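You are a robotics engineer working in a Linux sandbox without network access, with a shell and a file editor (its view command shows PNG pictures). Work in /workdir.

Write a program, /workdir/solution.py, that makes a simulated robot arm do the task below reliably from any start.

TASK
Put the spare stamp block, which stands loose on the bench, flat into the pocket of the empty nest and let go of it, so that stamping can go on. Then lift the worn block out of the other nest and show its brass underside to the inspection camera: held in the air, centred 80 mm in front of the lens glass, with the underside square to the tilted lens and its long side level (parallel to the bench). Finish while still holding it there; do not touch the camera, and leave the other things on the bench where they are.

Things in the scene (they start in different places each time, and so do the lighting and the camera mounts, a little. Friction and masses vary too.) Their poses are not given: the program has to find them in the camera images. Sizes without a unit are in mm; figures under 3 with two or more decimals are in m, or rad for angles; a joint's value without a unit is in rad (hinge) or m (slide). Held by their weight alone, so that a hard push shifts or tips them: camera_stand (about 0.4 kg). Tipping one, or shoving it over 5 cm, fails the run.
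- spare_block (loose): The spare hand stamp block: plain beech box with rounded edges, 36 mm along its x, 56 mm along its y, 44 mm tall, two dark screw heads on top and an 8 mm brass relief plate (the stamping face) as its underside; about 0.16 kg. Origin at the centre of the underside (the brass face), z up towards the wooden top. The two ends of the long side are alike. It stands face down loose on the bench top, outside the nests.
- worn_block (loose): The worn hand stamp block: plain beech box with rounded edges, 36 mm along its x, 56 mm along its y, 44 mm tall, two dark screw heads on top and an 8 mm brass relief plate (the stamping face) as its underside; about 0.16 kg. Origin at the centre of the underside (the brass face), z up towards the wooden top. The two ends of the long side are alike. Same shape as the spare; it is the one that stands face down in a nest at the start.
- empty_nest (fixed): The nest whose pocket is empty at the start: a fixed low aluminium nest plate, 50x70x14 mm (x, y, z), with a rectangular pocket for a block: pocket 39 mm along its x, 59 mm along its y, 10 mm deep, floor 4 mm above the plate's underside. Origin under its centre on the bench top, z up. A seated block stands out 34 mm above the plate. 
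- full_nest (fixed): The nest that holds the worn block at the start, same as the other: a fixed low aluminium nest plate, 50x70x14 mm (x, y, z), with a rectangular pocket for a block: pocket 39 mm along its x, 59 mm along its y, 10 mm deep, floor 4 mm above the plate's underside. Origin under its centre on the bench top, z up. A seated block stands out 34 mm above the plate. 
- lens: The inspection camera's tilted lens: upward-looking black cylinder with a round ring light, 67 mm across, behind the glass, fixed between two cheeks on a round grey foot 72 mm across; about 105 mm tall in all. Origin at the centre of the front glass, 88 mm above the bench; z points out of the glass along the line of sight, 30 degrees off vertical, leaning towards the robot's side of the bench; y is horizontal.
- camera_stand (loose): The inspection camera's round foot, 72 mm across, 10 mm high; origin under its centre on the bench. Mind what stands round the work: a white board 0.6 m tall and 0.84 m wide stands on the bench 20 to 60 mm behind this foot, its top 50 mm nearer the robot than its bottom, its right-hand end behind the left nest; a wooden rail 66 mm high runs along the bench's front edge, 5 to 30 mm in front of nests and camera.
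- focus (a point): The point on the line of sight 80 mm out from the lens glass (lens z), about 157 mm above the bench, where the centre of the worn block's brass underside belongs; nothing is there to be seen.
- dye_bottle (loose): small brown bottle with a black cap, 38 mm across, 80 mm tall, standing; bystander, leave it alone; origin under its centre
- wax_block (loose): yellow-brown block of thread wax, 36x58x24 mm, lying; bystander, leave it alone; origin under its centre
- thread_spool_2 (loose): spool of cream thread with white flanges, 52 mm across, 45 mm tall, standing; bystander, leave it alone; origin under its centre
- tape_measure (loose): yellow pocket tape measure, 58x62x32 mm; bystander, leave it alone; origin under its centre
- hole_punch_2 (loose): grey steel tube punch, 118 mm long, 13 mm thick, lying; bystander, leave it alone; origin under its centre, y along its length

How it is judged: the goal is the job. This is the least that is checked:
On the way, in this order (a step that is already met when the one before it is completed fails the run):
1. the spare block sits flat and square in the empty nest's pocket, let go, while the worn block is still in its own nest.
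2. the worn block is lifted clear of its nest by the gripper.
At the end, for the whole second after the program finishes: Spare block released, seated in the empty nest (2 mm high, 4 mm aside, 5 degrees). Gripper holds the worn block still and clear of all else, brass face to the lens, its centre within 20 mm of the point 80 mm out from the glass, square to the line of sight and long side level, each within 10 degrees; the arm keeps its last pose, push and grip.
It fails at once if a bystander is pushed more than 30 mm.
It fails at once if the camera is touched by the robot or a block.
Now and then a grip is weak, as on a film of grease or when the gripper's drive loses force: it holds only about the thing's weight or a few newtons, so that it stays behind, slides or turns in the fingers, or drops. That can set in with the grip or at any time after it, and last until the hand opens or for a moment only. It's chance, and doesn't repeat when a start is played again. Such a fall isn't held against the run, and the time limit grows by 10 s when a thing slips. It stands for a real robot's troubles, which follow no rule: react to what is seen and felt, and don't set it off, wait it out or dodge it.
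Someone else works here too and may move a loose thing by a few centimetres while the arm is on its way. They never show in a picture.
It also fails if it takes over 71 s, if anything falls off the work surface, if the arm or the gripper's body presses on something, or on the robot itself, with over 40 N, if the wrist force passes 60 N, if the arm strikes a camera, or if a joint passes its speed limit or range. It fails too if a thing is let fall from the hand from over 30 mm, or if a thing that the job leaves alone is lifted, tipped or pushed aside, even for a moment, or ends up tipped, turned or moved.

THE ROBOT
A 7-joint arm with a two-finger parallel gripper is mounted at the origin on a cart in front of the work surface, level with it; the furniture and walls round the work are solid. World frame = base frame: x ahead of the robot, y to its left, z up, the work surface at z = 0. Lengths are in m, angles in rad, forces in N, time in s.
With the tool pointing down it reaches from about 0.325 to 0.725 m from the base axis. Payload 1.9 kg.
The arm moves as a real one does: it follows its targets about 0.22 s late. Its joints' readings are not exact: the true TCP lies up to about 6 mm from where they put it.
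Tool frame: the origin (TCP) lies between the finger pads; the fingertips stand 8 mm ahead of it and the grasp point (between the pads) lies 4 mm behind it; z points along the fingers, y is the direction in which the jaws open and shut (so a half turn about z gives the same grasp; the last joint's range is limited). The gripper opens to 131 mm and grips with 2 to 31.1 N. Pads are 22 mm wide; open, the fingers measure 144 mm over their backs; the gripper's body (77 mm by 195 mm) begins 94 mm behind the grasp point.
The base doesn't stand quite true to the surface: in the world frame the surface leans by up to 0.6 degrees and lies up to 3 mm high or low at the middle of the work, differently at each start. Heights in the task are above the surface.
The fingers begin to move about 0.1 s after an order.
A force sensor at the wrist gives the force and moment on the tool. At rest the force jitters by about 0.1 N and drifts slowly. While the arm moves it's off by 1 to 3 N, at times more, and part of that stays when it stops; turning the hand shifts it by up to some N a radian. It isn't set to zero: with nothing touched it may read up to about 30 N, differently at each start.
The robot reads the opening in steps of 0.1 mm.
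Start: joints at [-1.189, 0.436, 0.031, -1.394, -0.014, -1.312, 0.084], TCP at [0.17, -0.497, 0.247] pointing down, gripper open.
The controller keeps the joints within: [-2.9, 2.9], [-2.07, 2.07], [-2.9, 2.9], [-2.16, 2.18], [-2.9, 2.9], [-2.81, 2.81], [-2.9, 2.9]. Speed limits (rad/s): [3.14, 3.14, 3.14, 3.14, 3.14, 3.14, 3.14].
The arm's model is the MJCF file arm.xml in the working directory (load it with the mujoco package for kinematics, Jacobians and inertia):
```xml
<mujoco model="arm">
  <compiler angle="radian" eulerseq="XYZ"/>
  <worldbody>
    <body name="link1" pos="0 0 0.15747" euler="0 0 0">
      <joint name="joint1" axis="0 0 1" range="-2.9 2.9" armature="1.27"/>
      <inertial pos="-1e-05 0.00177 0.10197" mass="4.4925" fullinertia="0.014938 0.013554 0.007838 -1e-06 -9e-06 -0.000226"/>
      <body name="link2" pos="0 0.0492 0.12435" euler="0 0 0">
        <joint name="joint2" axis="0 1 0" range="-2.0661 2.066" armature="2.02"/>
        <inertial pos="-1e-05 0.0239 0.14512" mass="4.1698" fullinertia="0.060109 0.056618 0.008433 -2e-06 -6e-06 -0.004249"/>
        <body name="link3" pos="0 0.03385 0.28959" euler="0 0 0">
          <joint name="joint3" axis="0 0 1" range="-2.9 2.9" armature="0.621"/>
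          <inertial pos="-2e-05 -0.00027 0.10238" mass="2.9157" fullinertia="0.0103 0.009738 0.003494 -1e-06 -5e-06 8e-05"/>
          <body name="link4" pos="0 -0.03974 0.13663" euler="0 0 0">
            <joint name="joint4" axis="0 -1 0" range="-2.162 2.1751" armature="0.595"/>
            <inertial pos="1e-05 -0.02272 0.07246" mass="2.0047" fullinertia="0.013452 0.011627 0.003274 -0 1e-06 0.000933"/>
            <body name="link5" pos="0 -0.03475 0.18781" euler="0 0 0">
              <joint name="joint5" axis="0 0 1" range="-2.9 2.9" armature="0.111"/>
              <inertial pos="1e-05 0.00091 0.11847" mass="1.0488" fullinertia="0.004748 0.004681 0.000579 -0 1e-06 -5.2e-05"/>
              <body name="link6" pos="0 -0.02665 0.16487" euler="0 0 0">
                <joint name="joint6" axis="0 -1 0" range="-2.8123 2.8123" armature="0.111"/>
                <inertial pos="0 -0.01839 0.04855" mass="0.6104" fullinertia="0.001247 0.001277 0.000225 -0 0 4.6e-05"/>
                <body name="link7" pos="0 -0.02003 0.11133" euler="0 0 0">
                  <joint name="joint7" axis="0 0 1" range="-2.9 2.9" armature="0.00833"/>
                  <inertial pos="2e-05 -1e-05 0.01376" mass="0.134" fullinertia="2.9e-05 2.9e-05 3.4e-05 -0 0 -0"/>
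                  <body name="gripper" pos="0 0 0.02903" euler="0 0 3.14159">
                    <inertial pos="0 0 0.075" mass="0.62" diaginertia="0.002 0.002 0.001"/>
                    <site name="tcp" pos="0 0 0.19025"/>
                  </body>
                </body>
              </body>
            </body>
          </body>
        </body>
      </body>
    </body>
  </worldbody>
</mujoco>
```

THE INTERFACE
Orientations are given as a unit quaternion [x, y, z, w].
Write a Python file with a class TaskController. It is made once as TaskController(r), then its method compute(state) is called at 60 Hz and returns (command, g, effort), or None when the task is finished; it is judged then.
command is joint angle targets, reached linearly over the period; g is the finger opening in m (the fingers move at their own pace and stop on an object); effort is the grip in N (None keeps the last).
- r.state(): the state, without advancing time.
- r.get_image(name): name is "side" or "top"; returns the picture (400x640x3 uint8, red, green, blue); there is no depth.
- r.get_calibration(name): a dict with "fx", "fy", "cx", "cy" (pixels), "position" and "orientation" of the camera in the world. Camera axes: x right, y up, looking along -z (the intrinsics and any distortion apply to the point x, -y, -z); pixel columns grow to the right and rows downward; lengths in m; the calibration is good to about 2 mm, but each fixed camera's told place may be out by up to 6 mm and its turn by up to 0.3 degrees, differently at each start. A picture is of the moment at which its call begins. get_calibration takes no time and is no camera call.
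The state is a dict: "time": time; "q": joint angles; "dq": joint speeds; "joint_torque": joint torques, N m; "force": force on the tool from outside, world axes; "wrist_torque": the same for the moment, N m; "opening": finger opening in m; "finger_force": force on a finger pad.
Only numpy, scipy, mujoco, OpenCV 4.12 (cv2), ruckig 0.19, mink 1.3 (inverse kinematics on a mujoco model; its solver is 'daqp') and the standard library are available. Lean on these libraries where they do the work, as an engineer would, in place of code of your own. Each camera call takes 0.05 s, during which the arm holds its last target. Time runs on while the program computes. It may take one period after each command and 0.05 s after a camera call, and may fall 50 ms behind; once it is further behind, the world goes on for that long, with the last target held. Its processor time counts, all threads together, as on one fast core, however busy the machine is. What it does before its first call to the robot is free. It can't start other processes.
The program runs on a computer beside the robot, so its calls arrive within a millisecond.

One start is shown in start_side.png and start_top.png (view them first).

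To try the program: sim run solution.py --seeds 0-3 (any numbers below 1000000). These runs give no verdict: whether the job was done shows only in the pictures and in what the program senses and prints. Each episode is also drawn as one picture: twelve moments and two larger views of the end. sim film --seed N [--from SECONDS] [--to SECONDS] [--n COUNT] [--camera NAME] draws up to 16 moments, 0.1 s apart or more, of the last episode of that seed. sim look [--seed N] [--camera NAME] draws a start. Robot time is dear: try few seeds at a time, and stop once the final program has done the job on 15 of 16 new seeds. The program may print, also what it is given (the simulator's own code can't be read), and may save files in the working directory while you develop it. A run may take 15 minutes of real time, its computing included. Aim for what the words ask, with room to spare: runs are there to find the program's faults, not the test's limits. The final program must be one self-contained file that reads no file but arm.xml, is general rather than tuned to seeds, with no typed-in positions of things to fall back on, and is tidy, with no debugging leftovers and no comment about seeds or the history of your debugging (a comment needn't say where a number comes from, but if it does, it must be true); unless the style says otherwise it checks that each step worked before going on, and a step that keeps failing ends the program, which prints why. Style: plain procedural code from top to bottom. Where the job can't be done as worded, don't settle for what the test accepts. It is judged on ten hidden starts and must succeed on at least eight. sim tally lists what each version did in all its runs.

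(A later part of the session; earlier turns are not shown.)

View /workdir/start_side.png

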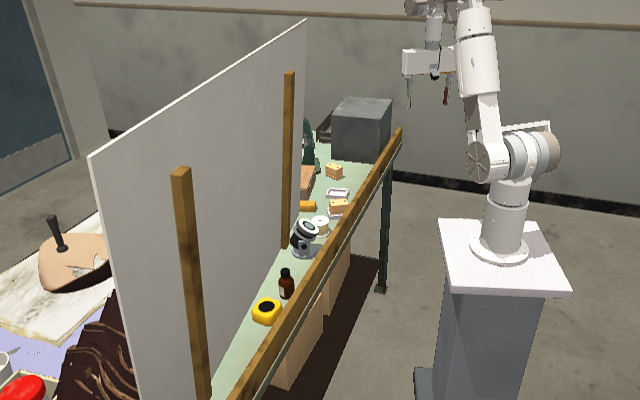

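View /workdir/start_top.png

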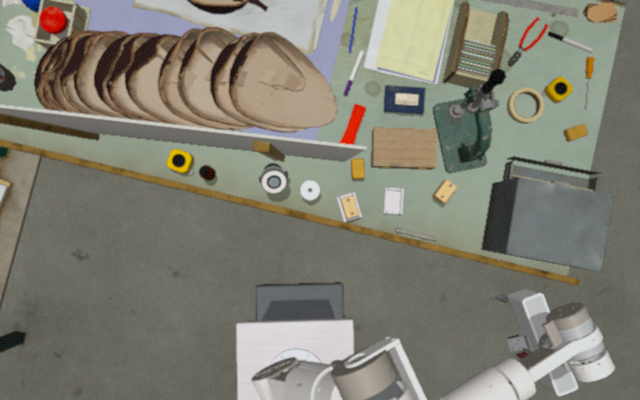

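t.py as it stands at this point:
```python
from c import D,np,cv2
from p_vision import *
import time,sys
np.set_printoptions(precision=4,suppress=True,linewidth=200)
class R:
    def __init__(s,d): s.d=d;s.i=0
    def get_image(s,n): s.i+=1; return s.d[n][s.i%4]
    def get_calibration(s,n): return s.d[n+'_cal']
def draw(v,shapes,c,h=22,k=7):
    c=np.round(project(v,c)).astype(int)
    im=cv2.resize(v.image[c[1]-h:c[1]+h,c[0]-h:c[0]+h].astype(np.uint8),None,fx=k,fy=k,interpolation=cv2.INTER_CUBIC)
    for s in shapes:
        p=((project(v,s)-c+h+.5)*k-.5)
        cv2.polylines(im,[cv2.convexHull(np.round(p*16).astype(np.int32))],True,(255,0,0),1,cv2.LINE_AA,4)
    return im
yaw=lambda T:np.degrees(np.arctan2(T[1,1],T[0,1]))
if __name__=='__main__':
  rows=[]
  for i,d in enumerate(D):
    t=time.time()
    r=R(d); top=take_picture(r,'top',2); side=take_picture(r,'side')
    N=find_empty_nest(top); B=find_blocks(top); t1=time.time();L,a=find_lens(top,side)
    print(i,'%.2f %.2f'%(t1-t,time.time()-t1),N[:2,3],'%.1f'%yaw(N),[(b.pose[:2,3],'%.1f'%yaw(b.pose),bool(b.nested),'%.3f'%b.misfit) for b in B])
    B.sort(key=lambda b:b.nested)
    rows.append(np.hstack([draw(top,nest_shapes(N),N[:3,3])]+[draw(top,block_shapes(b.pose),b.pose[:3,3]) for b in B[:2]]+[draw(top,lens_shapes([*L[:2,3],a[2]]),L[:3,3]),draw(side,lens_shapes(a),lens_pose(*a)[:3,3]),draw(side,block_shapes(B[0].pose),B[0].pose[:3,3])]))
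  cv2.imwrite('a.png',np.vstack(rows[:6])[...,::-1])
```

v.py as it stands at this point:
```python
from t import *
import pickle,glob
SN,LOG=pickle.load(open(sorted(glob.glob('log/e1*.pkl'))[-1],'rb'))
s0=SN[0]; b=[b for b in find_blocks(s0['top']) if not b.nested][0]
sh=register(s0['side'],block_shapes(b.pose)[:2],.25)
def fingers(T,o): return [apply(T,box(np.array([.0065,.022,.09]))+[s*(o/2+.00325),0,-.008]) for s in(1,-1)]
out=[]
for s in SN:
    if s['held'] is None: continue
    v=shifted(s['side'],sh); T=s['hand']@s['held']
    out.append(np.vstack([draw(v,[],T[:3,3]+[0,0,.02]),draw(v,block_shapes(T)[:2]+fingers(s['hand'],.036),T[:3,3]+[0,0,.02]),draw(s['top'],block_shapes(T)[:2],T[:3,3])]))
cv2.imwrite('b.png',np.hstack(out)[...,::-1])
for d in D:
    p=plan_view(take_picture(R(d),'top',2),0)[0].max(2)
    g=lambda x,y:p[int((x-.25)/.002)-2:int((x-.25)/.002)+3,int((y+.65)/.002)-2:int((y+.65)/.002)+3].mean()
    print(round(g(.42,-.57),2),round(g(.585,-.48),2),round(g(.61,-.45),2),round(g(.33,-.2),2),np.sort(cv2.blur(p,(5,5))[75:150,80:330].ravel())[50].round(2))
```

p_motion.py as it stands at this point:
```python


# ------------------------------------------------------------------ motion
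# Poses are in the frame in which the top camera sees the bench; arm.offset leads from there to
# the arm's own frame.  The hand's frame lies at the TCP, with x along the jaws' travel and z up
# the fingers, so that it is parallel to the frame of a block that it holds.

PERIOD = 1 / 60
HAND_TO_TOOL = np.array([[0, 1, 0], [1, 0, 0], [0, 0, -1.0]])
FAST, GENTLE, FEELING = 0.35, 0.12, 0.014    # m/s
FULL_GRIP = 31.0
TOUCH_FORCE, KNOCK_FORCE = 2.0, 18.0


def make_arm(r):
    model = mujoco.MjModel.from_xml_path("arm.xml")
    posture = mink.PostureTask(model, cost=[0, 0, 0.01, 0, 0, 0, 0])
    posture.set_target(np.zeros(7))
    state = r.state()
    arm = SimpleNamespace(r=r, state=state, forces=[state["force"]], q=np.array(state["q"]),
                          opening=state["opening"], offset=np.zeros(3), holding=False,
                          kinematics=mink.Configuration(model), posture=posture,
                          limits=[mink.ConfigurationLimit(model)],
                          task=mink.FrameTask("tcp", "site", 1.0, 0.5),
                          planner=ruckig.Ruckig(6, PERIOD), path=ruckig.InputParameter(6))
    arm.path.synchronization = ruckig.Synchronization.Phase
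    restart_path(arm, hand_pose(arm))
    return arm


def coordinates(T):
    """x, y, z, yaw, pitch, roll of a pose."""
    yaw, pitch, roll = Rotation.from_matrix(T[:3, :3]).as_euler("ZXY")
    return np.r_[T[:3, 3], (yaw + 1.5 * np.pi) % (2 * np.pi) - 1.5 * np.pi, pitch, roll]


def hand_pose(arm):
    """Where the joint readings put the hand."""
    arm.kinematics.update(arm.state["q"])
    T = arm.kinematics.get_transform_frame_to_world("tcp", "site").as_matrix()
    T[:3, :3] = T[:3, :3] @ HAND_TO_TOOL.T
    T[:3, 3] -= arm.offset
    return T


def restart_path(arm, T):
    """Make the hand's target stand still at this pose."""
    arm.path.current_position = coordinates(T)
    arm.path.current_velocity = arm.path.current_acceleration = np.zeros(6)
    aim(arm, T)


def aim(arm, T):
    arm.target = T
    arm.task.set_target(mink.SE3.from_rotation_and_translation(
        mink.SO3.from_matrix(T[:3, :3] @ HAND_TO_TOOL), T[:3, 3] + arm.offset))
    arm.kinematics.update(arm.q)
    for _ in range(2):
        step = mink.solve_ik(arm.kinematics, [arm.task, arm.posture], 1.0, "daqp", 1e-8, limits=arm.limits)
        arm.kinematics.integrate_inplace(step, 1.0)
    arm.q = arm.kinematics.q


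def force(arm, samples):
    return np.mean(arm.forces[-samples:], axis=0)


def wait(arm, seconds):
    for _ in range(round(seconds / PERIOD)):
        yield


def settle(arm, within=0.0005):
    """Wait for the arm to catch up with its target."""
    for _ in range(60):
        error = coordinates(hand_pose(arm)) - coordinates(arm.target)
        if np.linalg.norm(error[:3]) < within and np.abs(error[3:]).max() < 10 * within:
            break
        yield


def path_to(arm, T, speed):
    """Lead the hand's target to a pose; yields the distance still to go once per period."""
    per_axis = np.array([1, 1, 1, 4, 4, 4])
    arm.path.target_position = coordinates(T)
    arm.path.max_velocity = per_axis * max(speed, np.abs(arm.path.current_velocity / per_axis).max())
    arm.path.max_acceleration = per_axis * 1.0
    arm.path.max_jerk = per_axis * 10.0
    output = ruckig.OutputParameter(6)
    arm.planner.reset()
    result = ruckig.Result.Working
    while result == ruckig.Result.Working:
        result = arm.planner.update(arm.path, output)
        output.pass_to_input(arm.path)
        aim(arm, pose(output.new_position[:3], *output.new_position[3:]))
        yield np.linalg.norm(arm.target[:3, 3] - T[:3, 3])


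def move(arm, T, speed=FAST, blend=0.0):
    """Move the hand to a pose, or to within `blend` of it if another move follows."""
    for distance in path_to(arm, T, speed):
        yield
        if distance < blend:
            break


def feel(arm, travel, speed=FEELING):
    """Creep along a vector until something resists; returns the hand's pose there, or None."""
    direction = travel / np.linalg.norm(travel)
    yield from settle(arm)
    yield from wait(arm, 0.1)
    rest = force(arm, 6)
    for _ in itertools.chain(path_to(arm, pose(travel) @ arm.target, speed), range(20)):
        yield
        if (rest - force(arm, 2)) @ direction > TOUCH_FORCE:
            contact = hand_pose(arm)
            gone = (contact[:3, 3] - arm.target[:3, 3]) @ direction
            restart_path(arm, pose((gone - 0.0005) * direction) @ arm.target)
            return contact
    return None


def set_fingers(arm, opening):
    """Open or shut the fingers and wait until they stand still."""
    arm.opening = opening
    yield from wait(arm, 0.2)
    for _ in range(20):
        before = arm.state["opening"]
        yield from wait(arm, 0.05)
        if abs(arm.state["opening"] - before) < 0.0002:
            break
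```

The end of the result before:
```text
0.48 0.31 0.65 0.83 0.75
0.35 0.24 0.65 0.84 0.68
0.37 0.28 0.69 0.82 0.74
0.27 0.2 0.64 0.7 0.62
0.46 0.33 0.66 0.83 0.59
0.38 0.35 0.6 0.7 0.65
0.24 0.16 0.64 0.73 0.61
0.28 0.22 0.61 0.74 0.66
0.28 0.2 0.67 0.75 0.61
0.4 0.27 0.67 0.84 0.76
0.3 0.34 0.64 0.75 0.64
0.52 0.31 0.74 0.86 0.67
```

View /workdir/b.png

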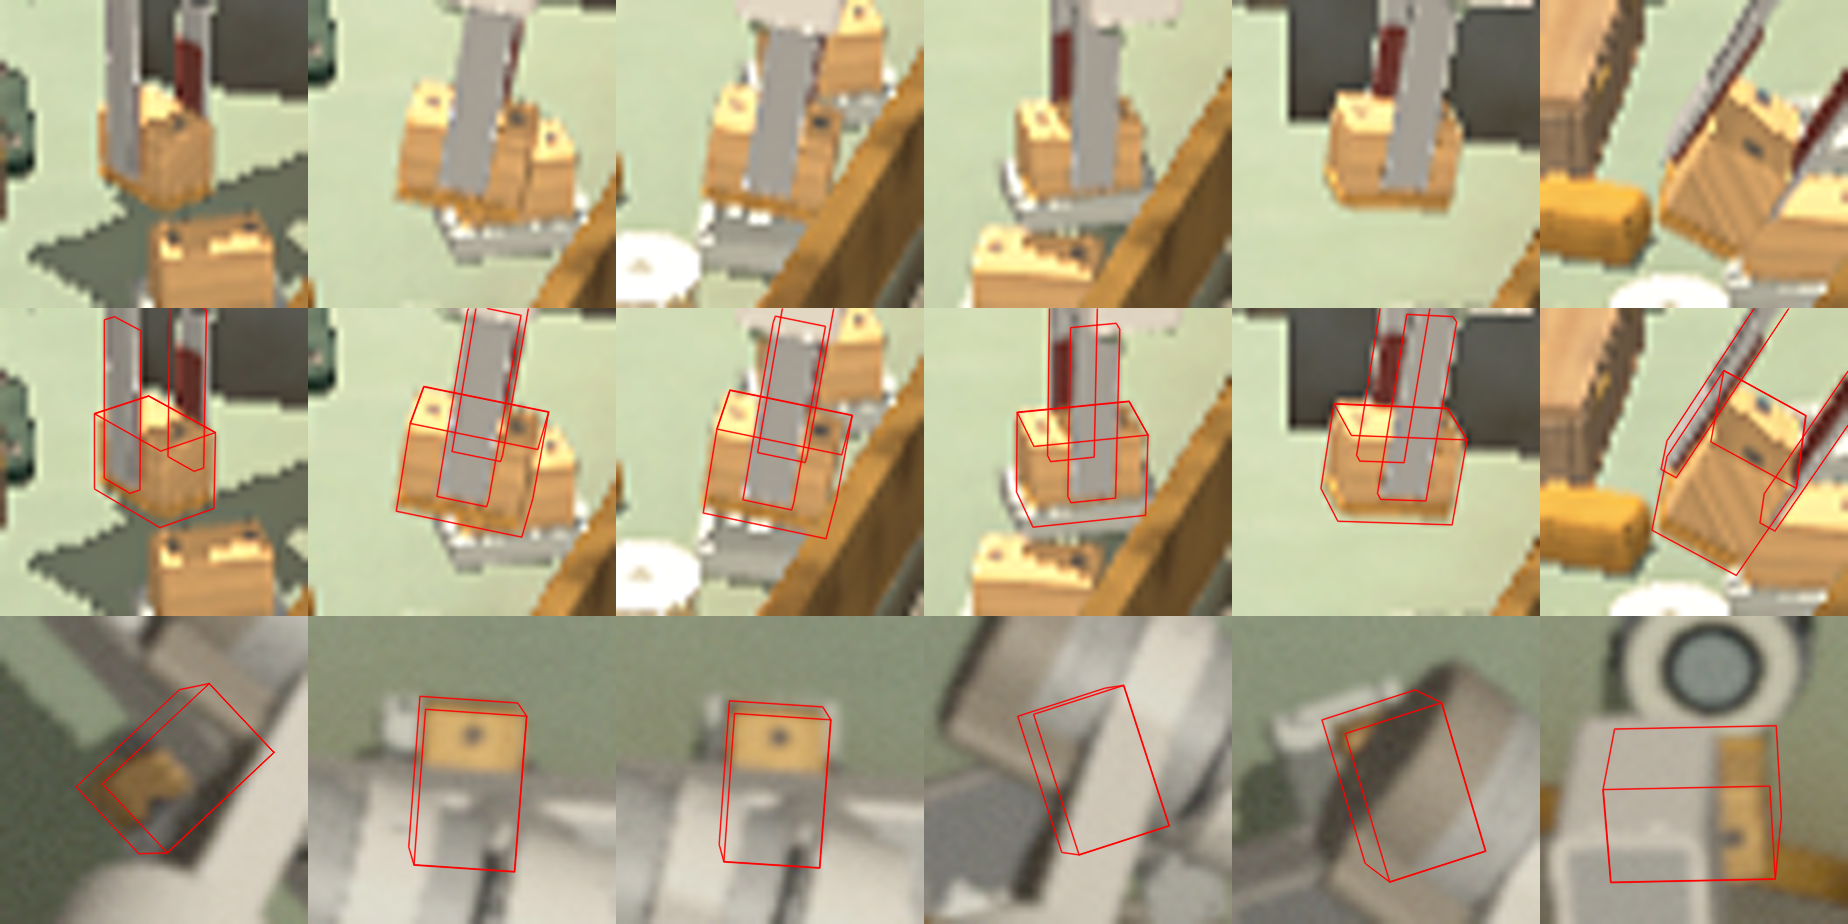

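```bash
cd /workdir; cat > v.py <<'E'
from t import *
import pickle,glob
SN,LOG=pickle.load(open(sorted(glob.glob('log/e1*.pkl'))[-1],'rb'))
for l in LOG[-260::15]: print(round(l['time'],2),l['q'].round(2),np.abs(l['dq']).max().round(2))
print(SN[-1]['hand'],LOG[-1]['T'])
cv2.imwrite('b.png',cv2.resize(np.hstack([[s for s in SN if s['tag']=='park'][0][k].image[:,200:600] for k in('top','side')]).astype(np.uint8),None,fx=2,fy=2)[...,::-1])
a,b=SN[0]['side'].image,SN[-1]['side'].image
print((b-a)[250:390,0:120].mean((0,1)),(b-a)[250:390,0:120].std(),(b-a)[20:60,150:250].std())
E
python v.py
```

View /workdir/b.png

```text
47.96 [-0.5   0.69 -0.   -1.67 -0.   -0.79 -0.79] 0.07
48.21 [-0.5   0.7   0.   -1.67 -0.   -0.77 -0.79] 0.02
48.46 [-0.5   0.7   0.   -1.67 -0.   -0.77 -0.79] 0.0
48.81 [-0.5   0.7  -0.   -1.67 -0.   -0.77 -0.79] 0.0
49.06 [-0.5   0.69 -0.   -1.67 -0.   -0.78 -0.79] 0.17
49.31 [-0.5   0.66  0.   -1.66  0.01 -0.81 -0.8 ] 0.16
49.56 [-0.53  0.61 -0.   -1.68  0.06 -0.82 -0.86] 0.35
49.81 [-0.56  0.53 -0.   -1.68  0.12 -0.85 -0.92] 0.17
50.06 [-0.56  0.52 -0.   -1.68  0.14 -0.85 -0.94] 0.02
50.41 [-0.56  0.52 -0.   -1.68  0.14 -0.85 -0.94] 0.1
50.66 [-0.49  0.46 -0.   -1.75  0.07 -0.8  -0.91] 0.5
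50.91 [-0.35  0.35  0.   -1.9  -0.02 -0.7  -0.98] 0.61
51.16 [-0.2   0.24  0.   -2.05 -0.07 -0.57 -1.13] 0.77
51.41 [ 0.    0.15 -0.09 -2.14 -0.01 -0.45 -1.39] 1.4
51.66 [ 0.34  0.15 -0.31 -2.16  0.08 -0.35 -1.54] 1.25
51.91 [ 0.58  0.2  -0.39 -2.16 -0.08 -0.3  -1.28] 1.01
52.16 [ 0.65  0.22 -0.4  -2.16 -0.17 -0.28 -1.14] 0.18
52.41 [ 0.66  0.23 -0.41 -2.16 -0.19 -0.27 -1.12] 0.02
[[ 0.8666 -0.0013 -0.499   0.4707]
 [ 0.0007  1.     -0.0015  0.0579]
 [ 0.499   0.001   0.8666  0.1775]
 [ 0.      0.      0.      1.    ]] [[ 0.866  -0.0018 -0.5     0.4708]
 [ 0.0016  1.     -0.0009  0.0582]
 [ 0.5    -0.      0.866   0.1772]
 [ 0.      0.      0.      1.    ]]
[-2.5759 -2.7612 -2.6521] 1.432475 0.6873094
```

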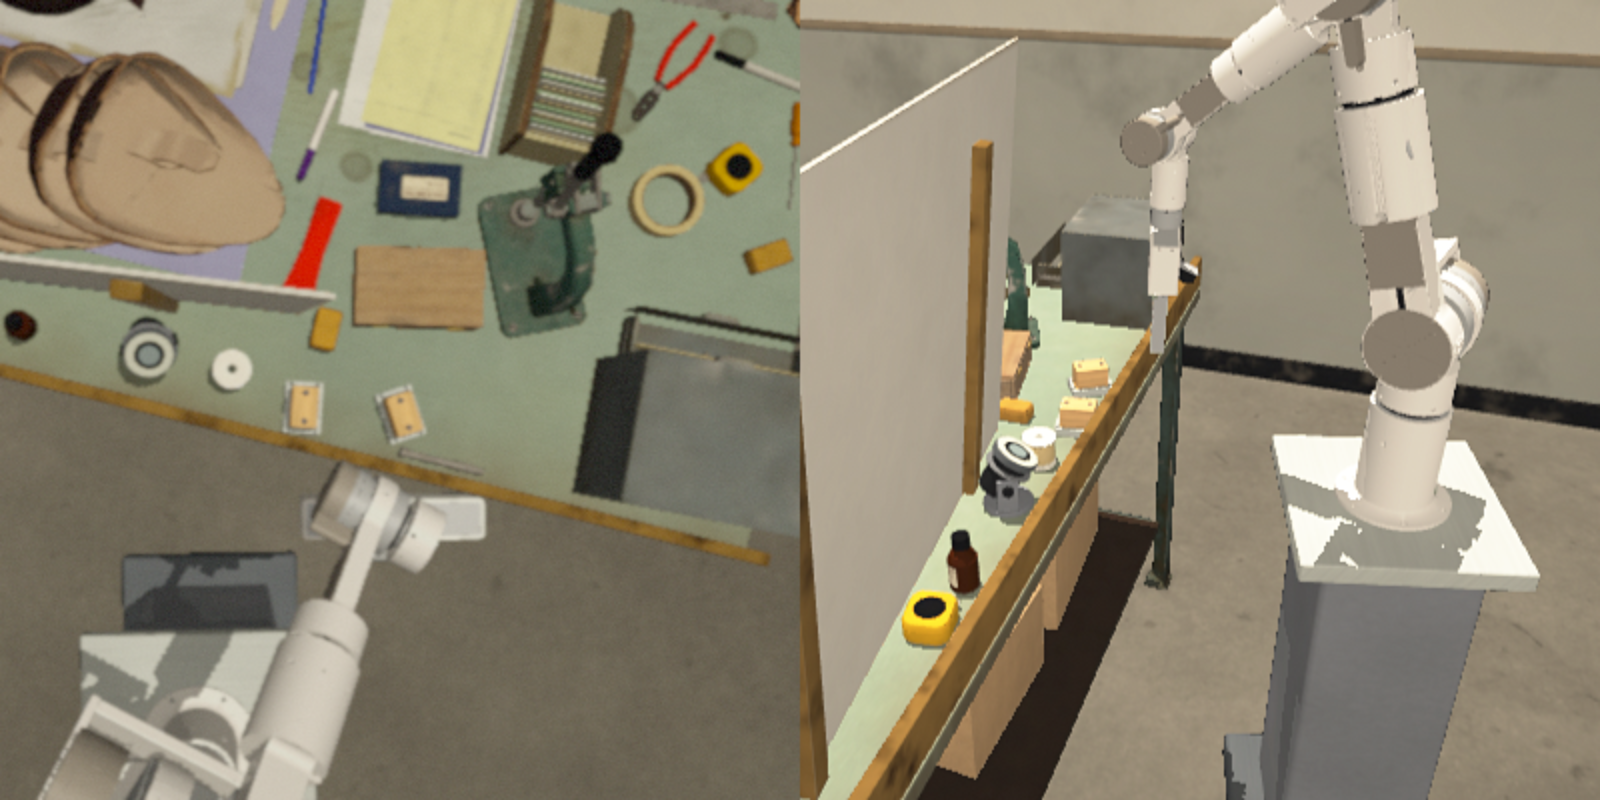

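```bash
cd /workdir; python - <<'E'
s=open('p_motion.py').read()
s=s.replace('''    posture = mink.PostureTask(model, cost=[0, 0, 0.01, 0, 0, 0, 0])
    posture.set_target(np.zeros(7))
''','''    posture = mink.PostureTask(model, cost=[0, 0, 0.01, 0, 0, 0, 0])
''')
s=s.replace("limits=[mink.ConfigurationLimit(model)]","limits=[mink.ConfigurationLimit(model, min_distance_from_limits=0.025)]")
s=s.replace('''def aim(arm, T):
    arm.target = T
''','''def elbow_swivel(T):
    """Joint 3 for a hand pose.  Swivelling keeps the elbow off its stop when the wrist comes near."""
    distance = np.linalg.norm(apply(T, WRIST * Z) - SHOULDER * Z)
    return -np.interp(distance, SW[0], SW[1])


def aim(arm, T):
    """Set the joint targets for a hand pose near the last one."""
    arm.target = T
    arm.posture.set_target(np.eye(7)[2] * elbow_swivel(T))
''')
s=s.replace("FAST, GENTLE","SW=([.33,.44],[1.1,0])\nWRIST, SHOULDER = 0.331, 0.282               # above the TCP, above the base\nFAST, GENTLE")
open('p_motion.py','w').write(s)
E
cat p_vision.py p_motion.py > lib.py; cat > k.py <<'E'
import lib
from lib import *
np.set_printoptions(precision=2,suppress=True,linewidth=200)
class R:
    def state(s): return dict(q=np.array([-1.189,0.436,0.031,-1.394,-0.014,-1.312,0.084]),force=np.zeros(3),opening=.1)
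def run(sw,speed=.25):
  lib.SW=sw; res=[]
  for x,y,az,ny in itertools.product((.50,.52,.545),(.04,.14),(-.55,-.2,.1,.45),(-.15,)):
    arm=make_arm(R()); W=pose((.45,ny,0.004),-np.pi/2)
    for _ in path_to(arm,W@pose(.11*Z,pitch=.14),.35): pass
    G=lens_pose(x,y,az)@pose(.103*Z); Q=[arm.q];err=0;far=0
    for _ in path_to(arm,G,speed):
        Q.append(arm.q); arm.state['q']=arm.q; H=hand_pose(arm); err=max(err,np.linalg.norm(H[:3,3]-arm.target[:3,3]))
        c=apply(H,box(np.array([.195,.077,.08]))+[0,0,.098]); far=max(far,(c[:,0]-.11*c[:,1]+.083*c[:,2]).max())
    Q=np.array(Q); res.append([x,y,az,Q[:,3].min(),np.abs(np.diff(Q,axis=0)).max()*60,err*1e3,np.abs(Q[:,5]).min(),far*100,len(Q)/60,*Q[-1]])
  return np.array(res)
for sw in(([.33,.44],[1.1,0]),([.32,.42],[1.2,0])):
    print(sw);print(run(sw))
E
python k.py
```

```text
([0.33, 0.44], [1.1, 0])
[[ 0.5   0.04 -0.55 -2.09  1.36  0.    0.56 54.47  1.4   0.92  0.33 -0.45 -2.09 -0.6  -0.56 -0.03]
 [ 0.5   0.04 -0.2  -2.08  1.66  0.    0.33 54.82  1.75  1.16  0.45 -0.9  -2.08  0.2  -0.33 -1.16]
 [ 0.5   0.04  0.1  -2.03  2.61  0.    0.44 55.26  2.05  0.99  0.47 -1.02 -2.02  0.94 -0.48 -2.31]
 [ 0.5   0.04  0.45 -2.    2.06  0.04  0.52 55.91  2.4   0.55  0.37 -0.78 -1.97  0.97 -0.66 -2.88]
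 [ 0.5   0.14 -0.55 -2.04  0.98  0.    0.72 53.93  1.65  0.74  0.31  0.   -2.04 -0.74 -0.79  0.26]
 [ 0.5   0.14 -0.2  -2.1   1.14  0.    0.43 54.33  1.75  1.12  0.34 -0.54 -2.1  -0.51 -0.43 -0.3 ]
 [ 0.5   0.14  0.1  -2.05  1.73  0.    0.33 54.8   2.05  1.2   0.42 -0.83 -2.04  0.33 -0.33 -1.46]
 [ 0.5   0.14  0.45 -2.01  2.01  0.    0.47 55.47  2.4   0.92  0.4  -0.82 -1.98  0.9  -0.53 -2.53]
 [ 0.52  0.04 -0.55 -2.08  1.21  0.    0.58 55.59  1.4   0.75  0.31 -0.29 -2.08 -0.68 -0.59 -0.  ]
 [ 0.52  0.04 -0.2  -2.08  1.31  0.    0.32 55.82  1.75  1.    0.39 -0.73 -2.08 -0.05 -0.32 -0.96]
 [ 0.52  0.04  0.1  -2.02  2.49  0.    0.42 56.18  2.05  0.87  0.41 -0.85 -2.    0.75 -0.42 -2.16]
 [ 0.52  0.04  0.45 -1.99  2.02  0.    0.51 56.77  2.4   0.44  0.35 -0.64 -1.94  0.89 -0.63 -2.81]
 [ 0.52  0.14 -0.55 -2.    0.81  0.    0.72 54.94  1.65  0.71  0.34  0.   -1.99 -0.74 -0.78  0.22]
 [ 0.52  0.14 -0.2  -2.08  1.03  0.    0.45 55.26  1.75  0.95  0.32 -0.39 -2.08 -0.59 -0.45 -0.27]
 [ 0.52  0.14  0.1  -2.04  1.53  0.    0.31 55.67  2.05  1.05  0.37 -0.66 -2.04  0.14 -0.31 -1.32]
 [ 0.52  0.14  0.45 -2.    1.99  0.    0.46 56.3   2.4   0.77  0.36 -0.65 -1.96  0.77 -0.49 -2.43]
 [ 0.55  0.04 -0.55 -2.06  1.02  0.    0.61 57.23  1.4   0.54  0.3  -0.08 -2.06 -0.75 -0.63  0.03]
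 [ 0.55  0.04 -0.2  -2.07  1.03  0.    0.33 57.22  1.75  0.79  0.34 -0.52 -2.07 -0.28 -0.33 -0.79]
 [ 0.55  0.04  0.1  -2.01  2.31  0.    0.38 57.45  2.05  0.69  0.36 -0.64 -1.98  0.53 -0.38 -1.98]
 [ 0.55  0.04  0.45 -1.98  1.98  0.    0.5  57.94  2.4   0.27  0.32 -0.42 -1.92  0.76 -0.59 -2.69]
 [ 0.55  0.14 -0.55 -1.95  0.8   0.    0.72 56.44  1.65  0.67  0.38  0.   -1.93 -0.73 -0.78  0.17]
 [ 0.55  0.14 -0.2  -2.07  0.84  0.    0.48 56.56  1.75  0.74  0.31 -0.19 -2.07 -0.68 -0.48 -0.24]
 [ 0.55  0.14  0.1  -2.03  1.34  0.    0.31 56.88  2.05  0.84  0.33 -0.46 -2.03 -0.07 -0.31 -1.17]
 [ 0.55  0.14  0.45 -2.    1.95  0.    0.45 57.41  2.4   0.58  0.33 -0.43 -1.94  0.61 -0.46 -2.31]]
([0.32, 0.42], [1.2, 0])
[[ 0.5   0.04 -0.55 -2.13  1.5   0.    0.59 54.47  1.4   0.79  0.28 -0.3  -2.13 -0.7  -0.6   0.05]
 [ 0.5   0.04 -0.2  -2.1   1.54  0.    0.31 54.82  1.75  1.12  0.4  -0.84 -2.1   0.04 -0.31 -1.02]
 [ 0.5   0.04  0.1  -2.06  2.8   0.    0.42 55.26  2.05  0.98  0.44 -0.99 -2.03  0.88 -0.45 -2.26]
 [ 0.5   0.04  0.45 -2.04  2.15  0.    0.5  55.91  2.4   0.52  0.35 -0.73 -1.98  0.94 -0.64 -2.85]
 [ 0.5   0.14 -0.55 -2.04  0.83  0.    0.72 53.93  1.65  0.74  0.31  0.   -2.04 -0.74 -0.79  0.26]
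 [ 0.5   0.14 -0.2  -2.13  1.19  0.    0.46 54.33  1.75  1.    0.29 -0.41 -2.13 -0.63 -0.46 -0.2 ]
 [ 0.5   0.14  0.1  -2.08  1.65  0.    0.31 54.8   2.05  1.16  0.37 -0.75 -2.07  0.17 -0.31 -1.31]
 [ 0.5   0.14  0.45 -2.05  2.11  0.    0.45 55.47  2.4   0.87  0.35 -0.75 -1.99  0.82 -0.49 -2.46]
 [ 0.52  0.04 -0.55 -2.12  1.31  0.    0.61 55.59  1.4   0.59  0.26 -0.11 -2.12 -0.77 -0.62  0.07]
 [ 0.52  0.04 -0.2  -2.11  1.3   0.    0.31 55.82  1.75  0.93  0.34 -0.64 -2.11 -0.23 -0.31 -0.8 ]
 [ 0.52  0.04  0.1  -2.06  2.58  0.    0.39 56.18  2.05  0.83  0.37 -0.78 -2.02  0.65 -0.39 -2.07]
 [ 0.52  0.04  0.45 -2.04  2.1   0.    0.49 56.77  2.4   0.36  0.31 -0.53 -1.97  0.81 -0.6  -2.75]
 [ 0.52  0.14 -0.55 -2.    0.81  0.    0.72 54.94  1.65  0.71  0.34  0.   -1.99 -0.74 -0.78  0.22]
 [ 0.52  0.14 -0.2  -2.12  1.01  0.    0.48 55.26  1.75  0.8   0.27 -0.22 -2.12 -0.71 -0.48 -0.18]
 [ 0.52  0.14  0.1  -2.08  1.4   0.    0.3  55.67  2.05  0.97  0.32 -0.56 -2.08 -0.06 -0.3  -1.14]
 [ 0.52  0.14  0.45 -2.05  2.07  0.    0.44 56.3   2.4   0.69  0.31 -0.54 -1.98  0.67 -0.45 -2.35]
 [ 0.55  0.04 -0.55 -2.08  0.9   0.    0.63 57.23  1.4   0.46  0.28  0.   -2.08 -0.79 -0.64  0.06]
 [ 0.55  0.04 -0.2  -2.11  1.12  0.    0.34 57.22  1.75  0.67  0.29 -0.39 -2.11 -0.46 -0.34 -0.64]
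 [ 0.55  0.04  0.1  -2.06  2.32  0.    0.35 57.45  2.05  0.61  0.31 -0.52 -2.02  0.38 -0.35 -1.85]
 [ 0.55  0.04  0.45 -2.04  2.05  0.    0.48 57.94  2.4   0.15  0.27 -0.27 -1.96  0.66 -0.55 -2.62]
 [ 0.55  0.14 -0.55 -1.95  0.8   0.    0.72 56.44  1.65  0.67  0.38  0.   -1.93 -0.73 -0.78  0.17]
 [ 0.55  0.14 -0.2  -2.11  0.81  0.    0.51 56.56  1.75  0.57  0.26 -0.   -2.11 -0.79 -0.51 -0.15]
 [ 0.55  0.14  0.1  -2.08  1.19  0.    0.31 56.88  2.05  0.71  0.28 -0.31 -2.08 -0.27 -0.31 -0.99]
 [ 0.55  0.14  0.45 -2.05  2.01  0.    0.42 57.41  2.4   0.46  0.28 -0.28 -1.98  0.49 -0.42 -2.21]]
```

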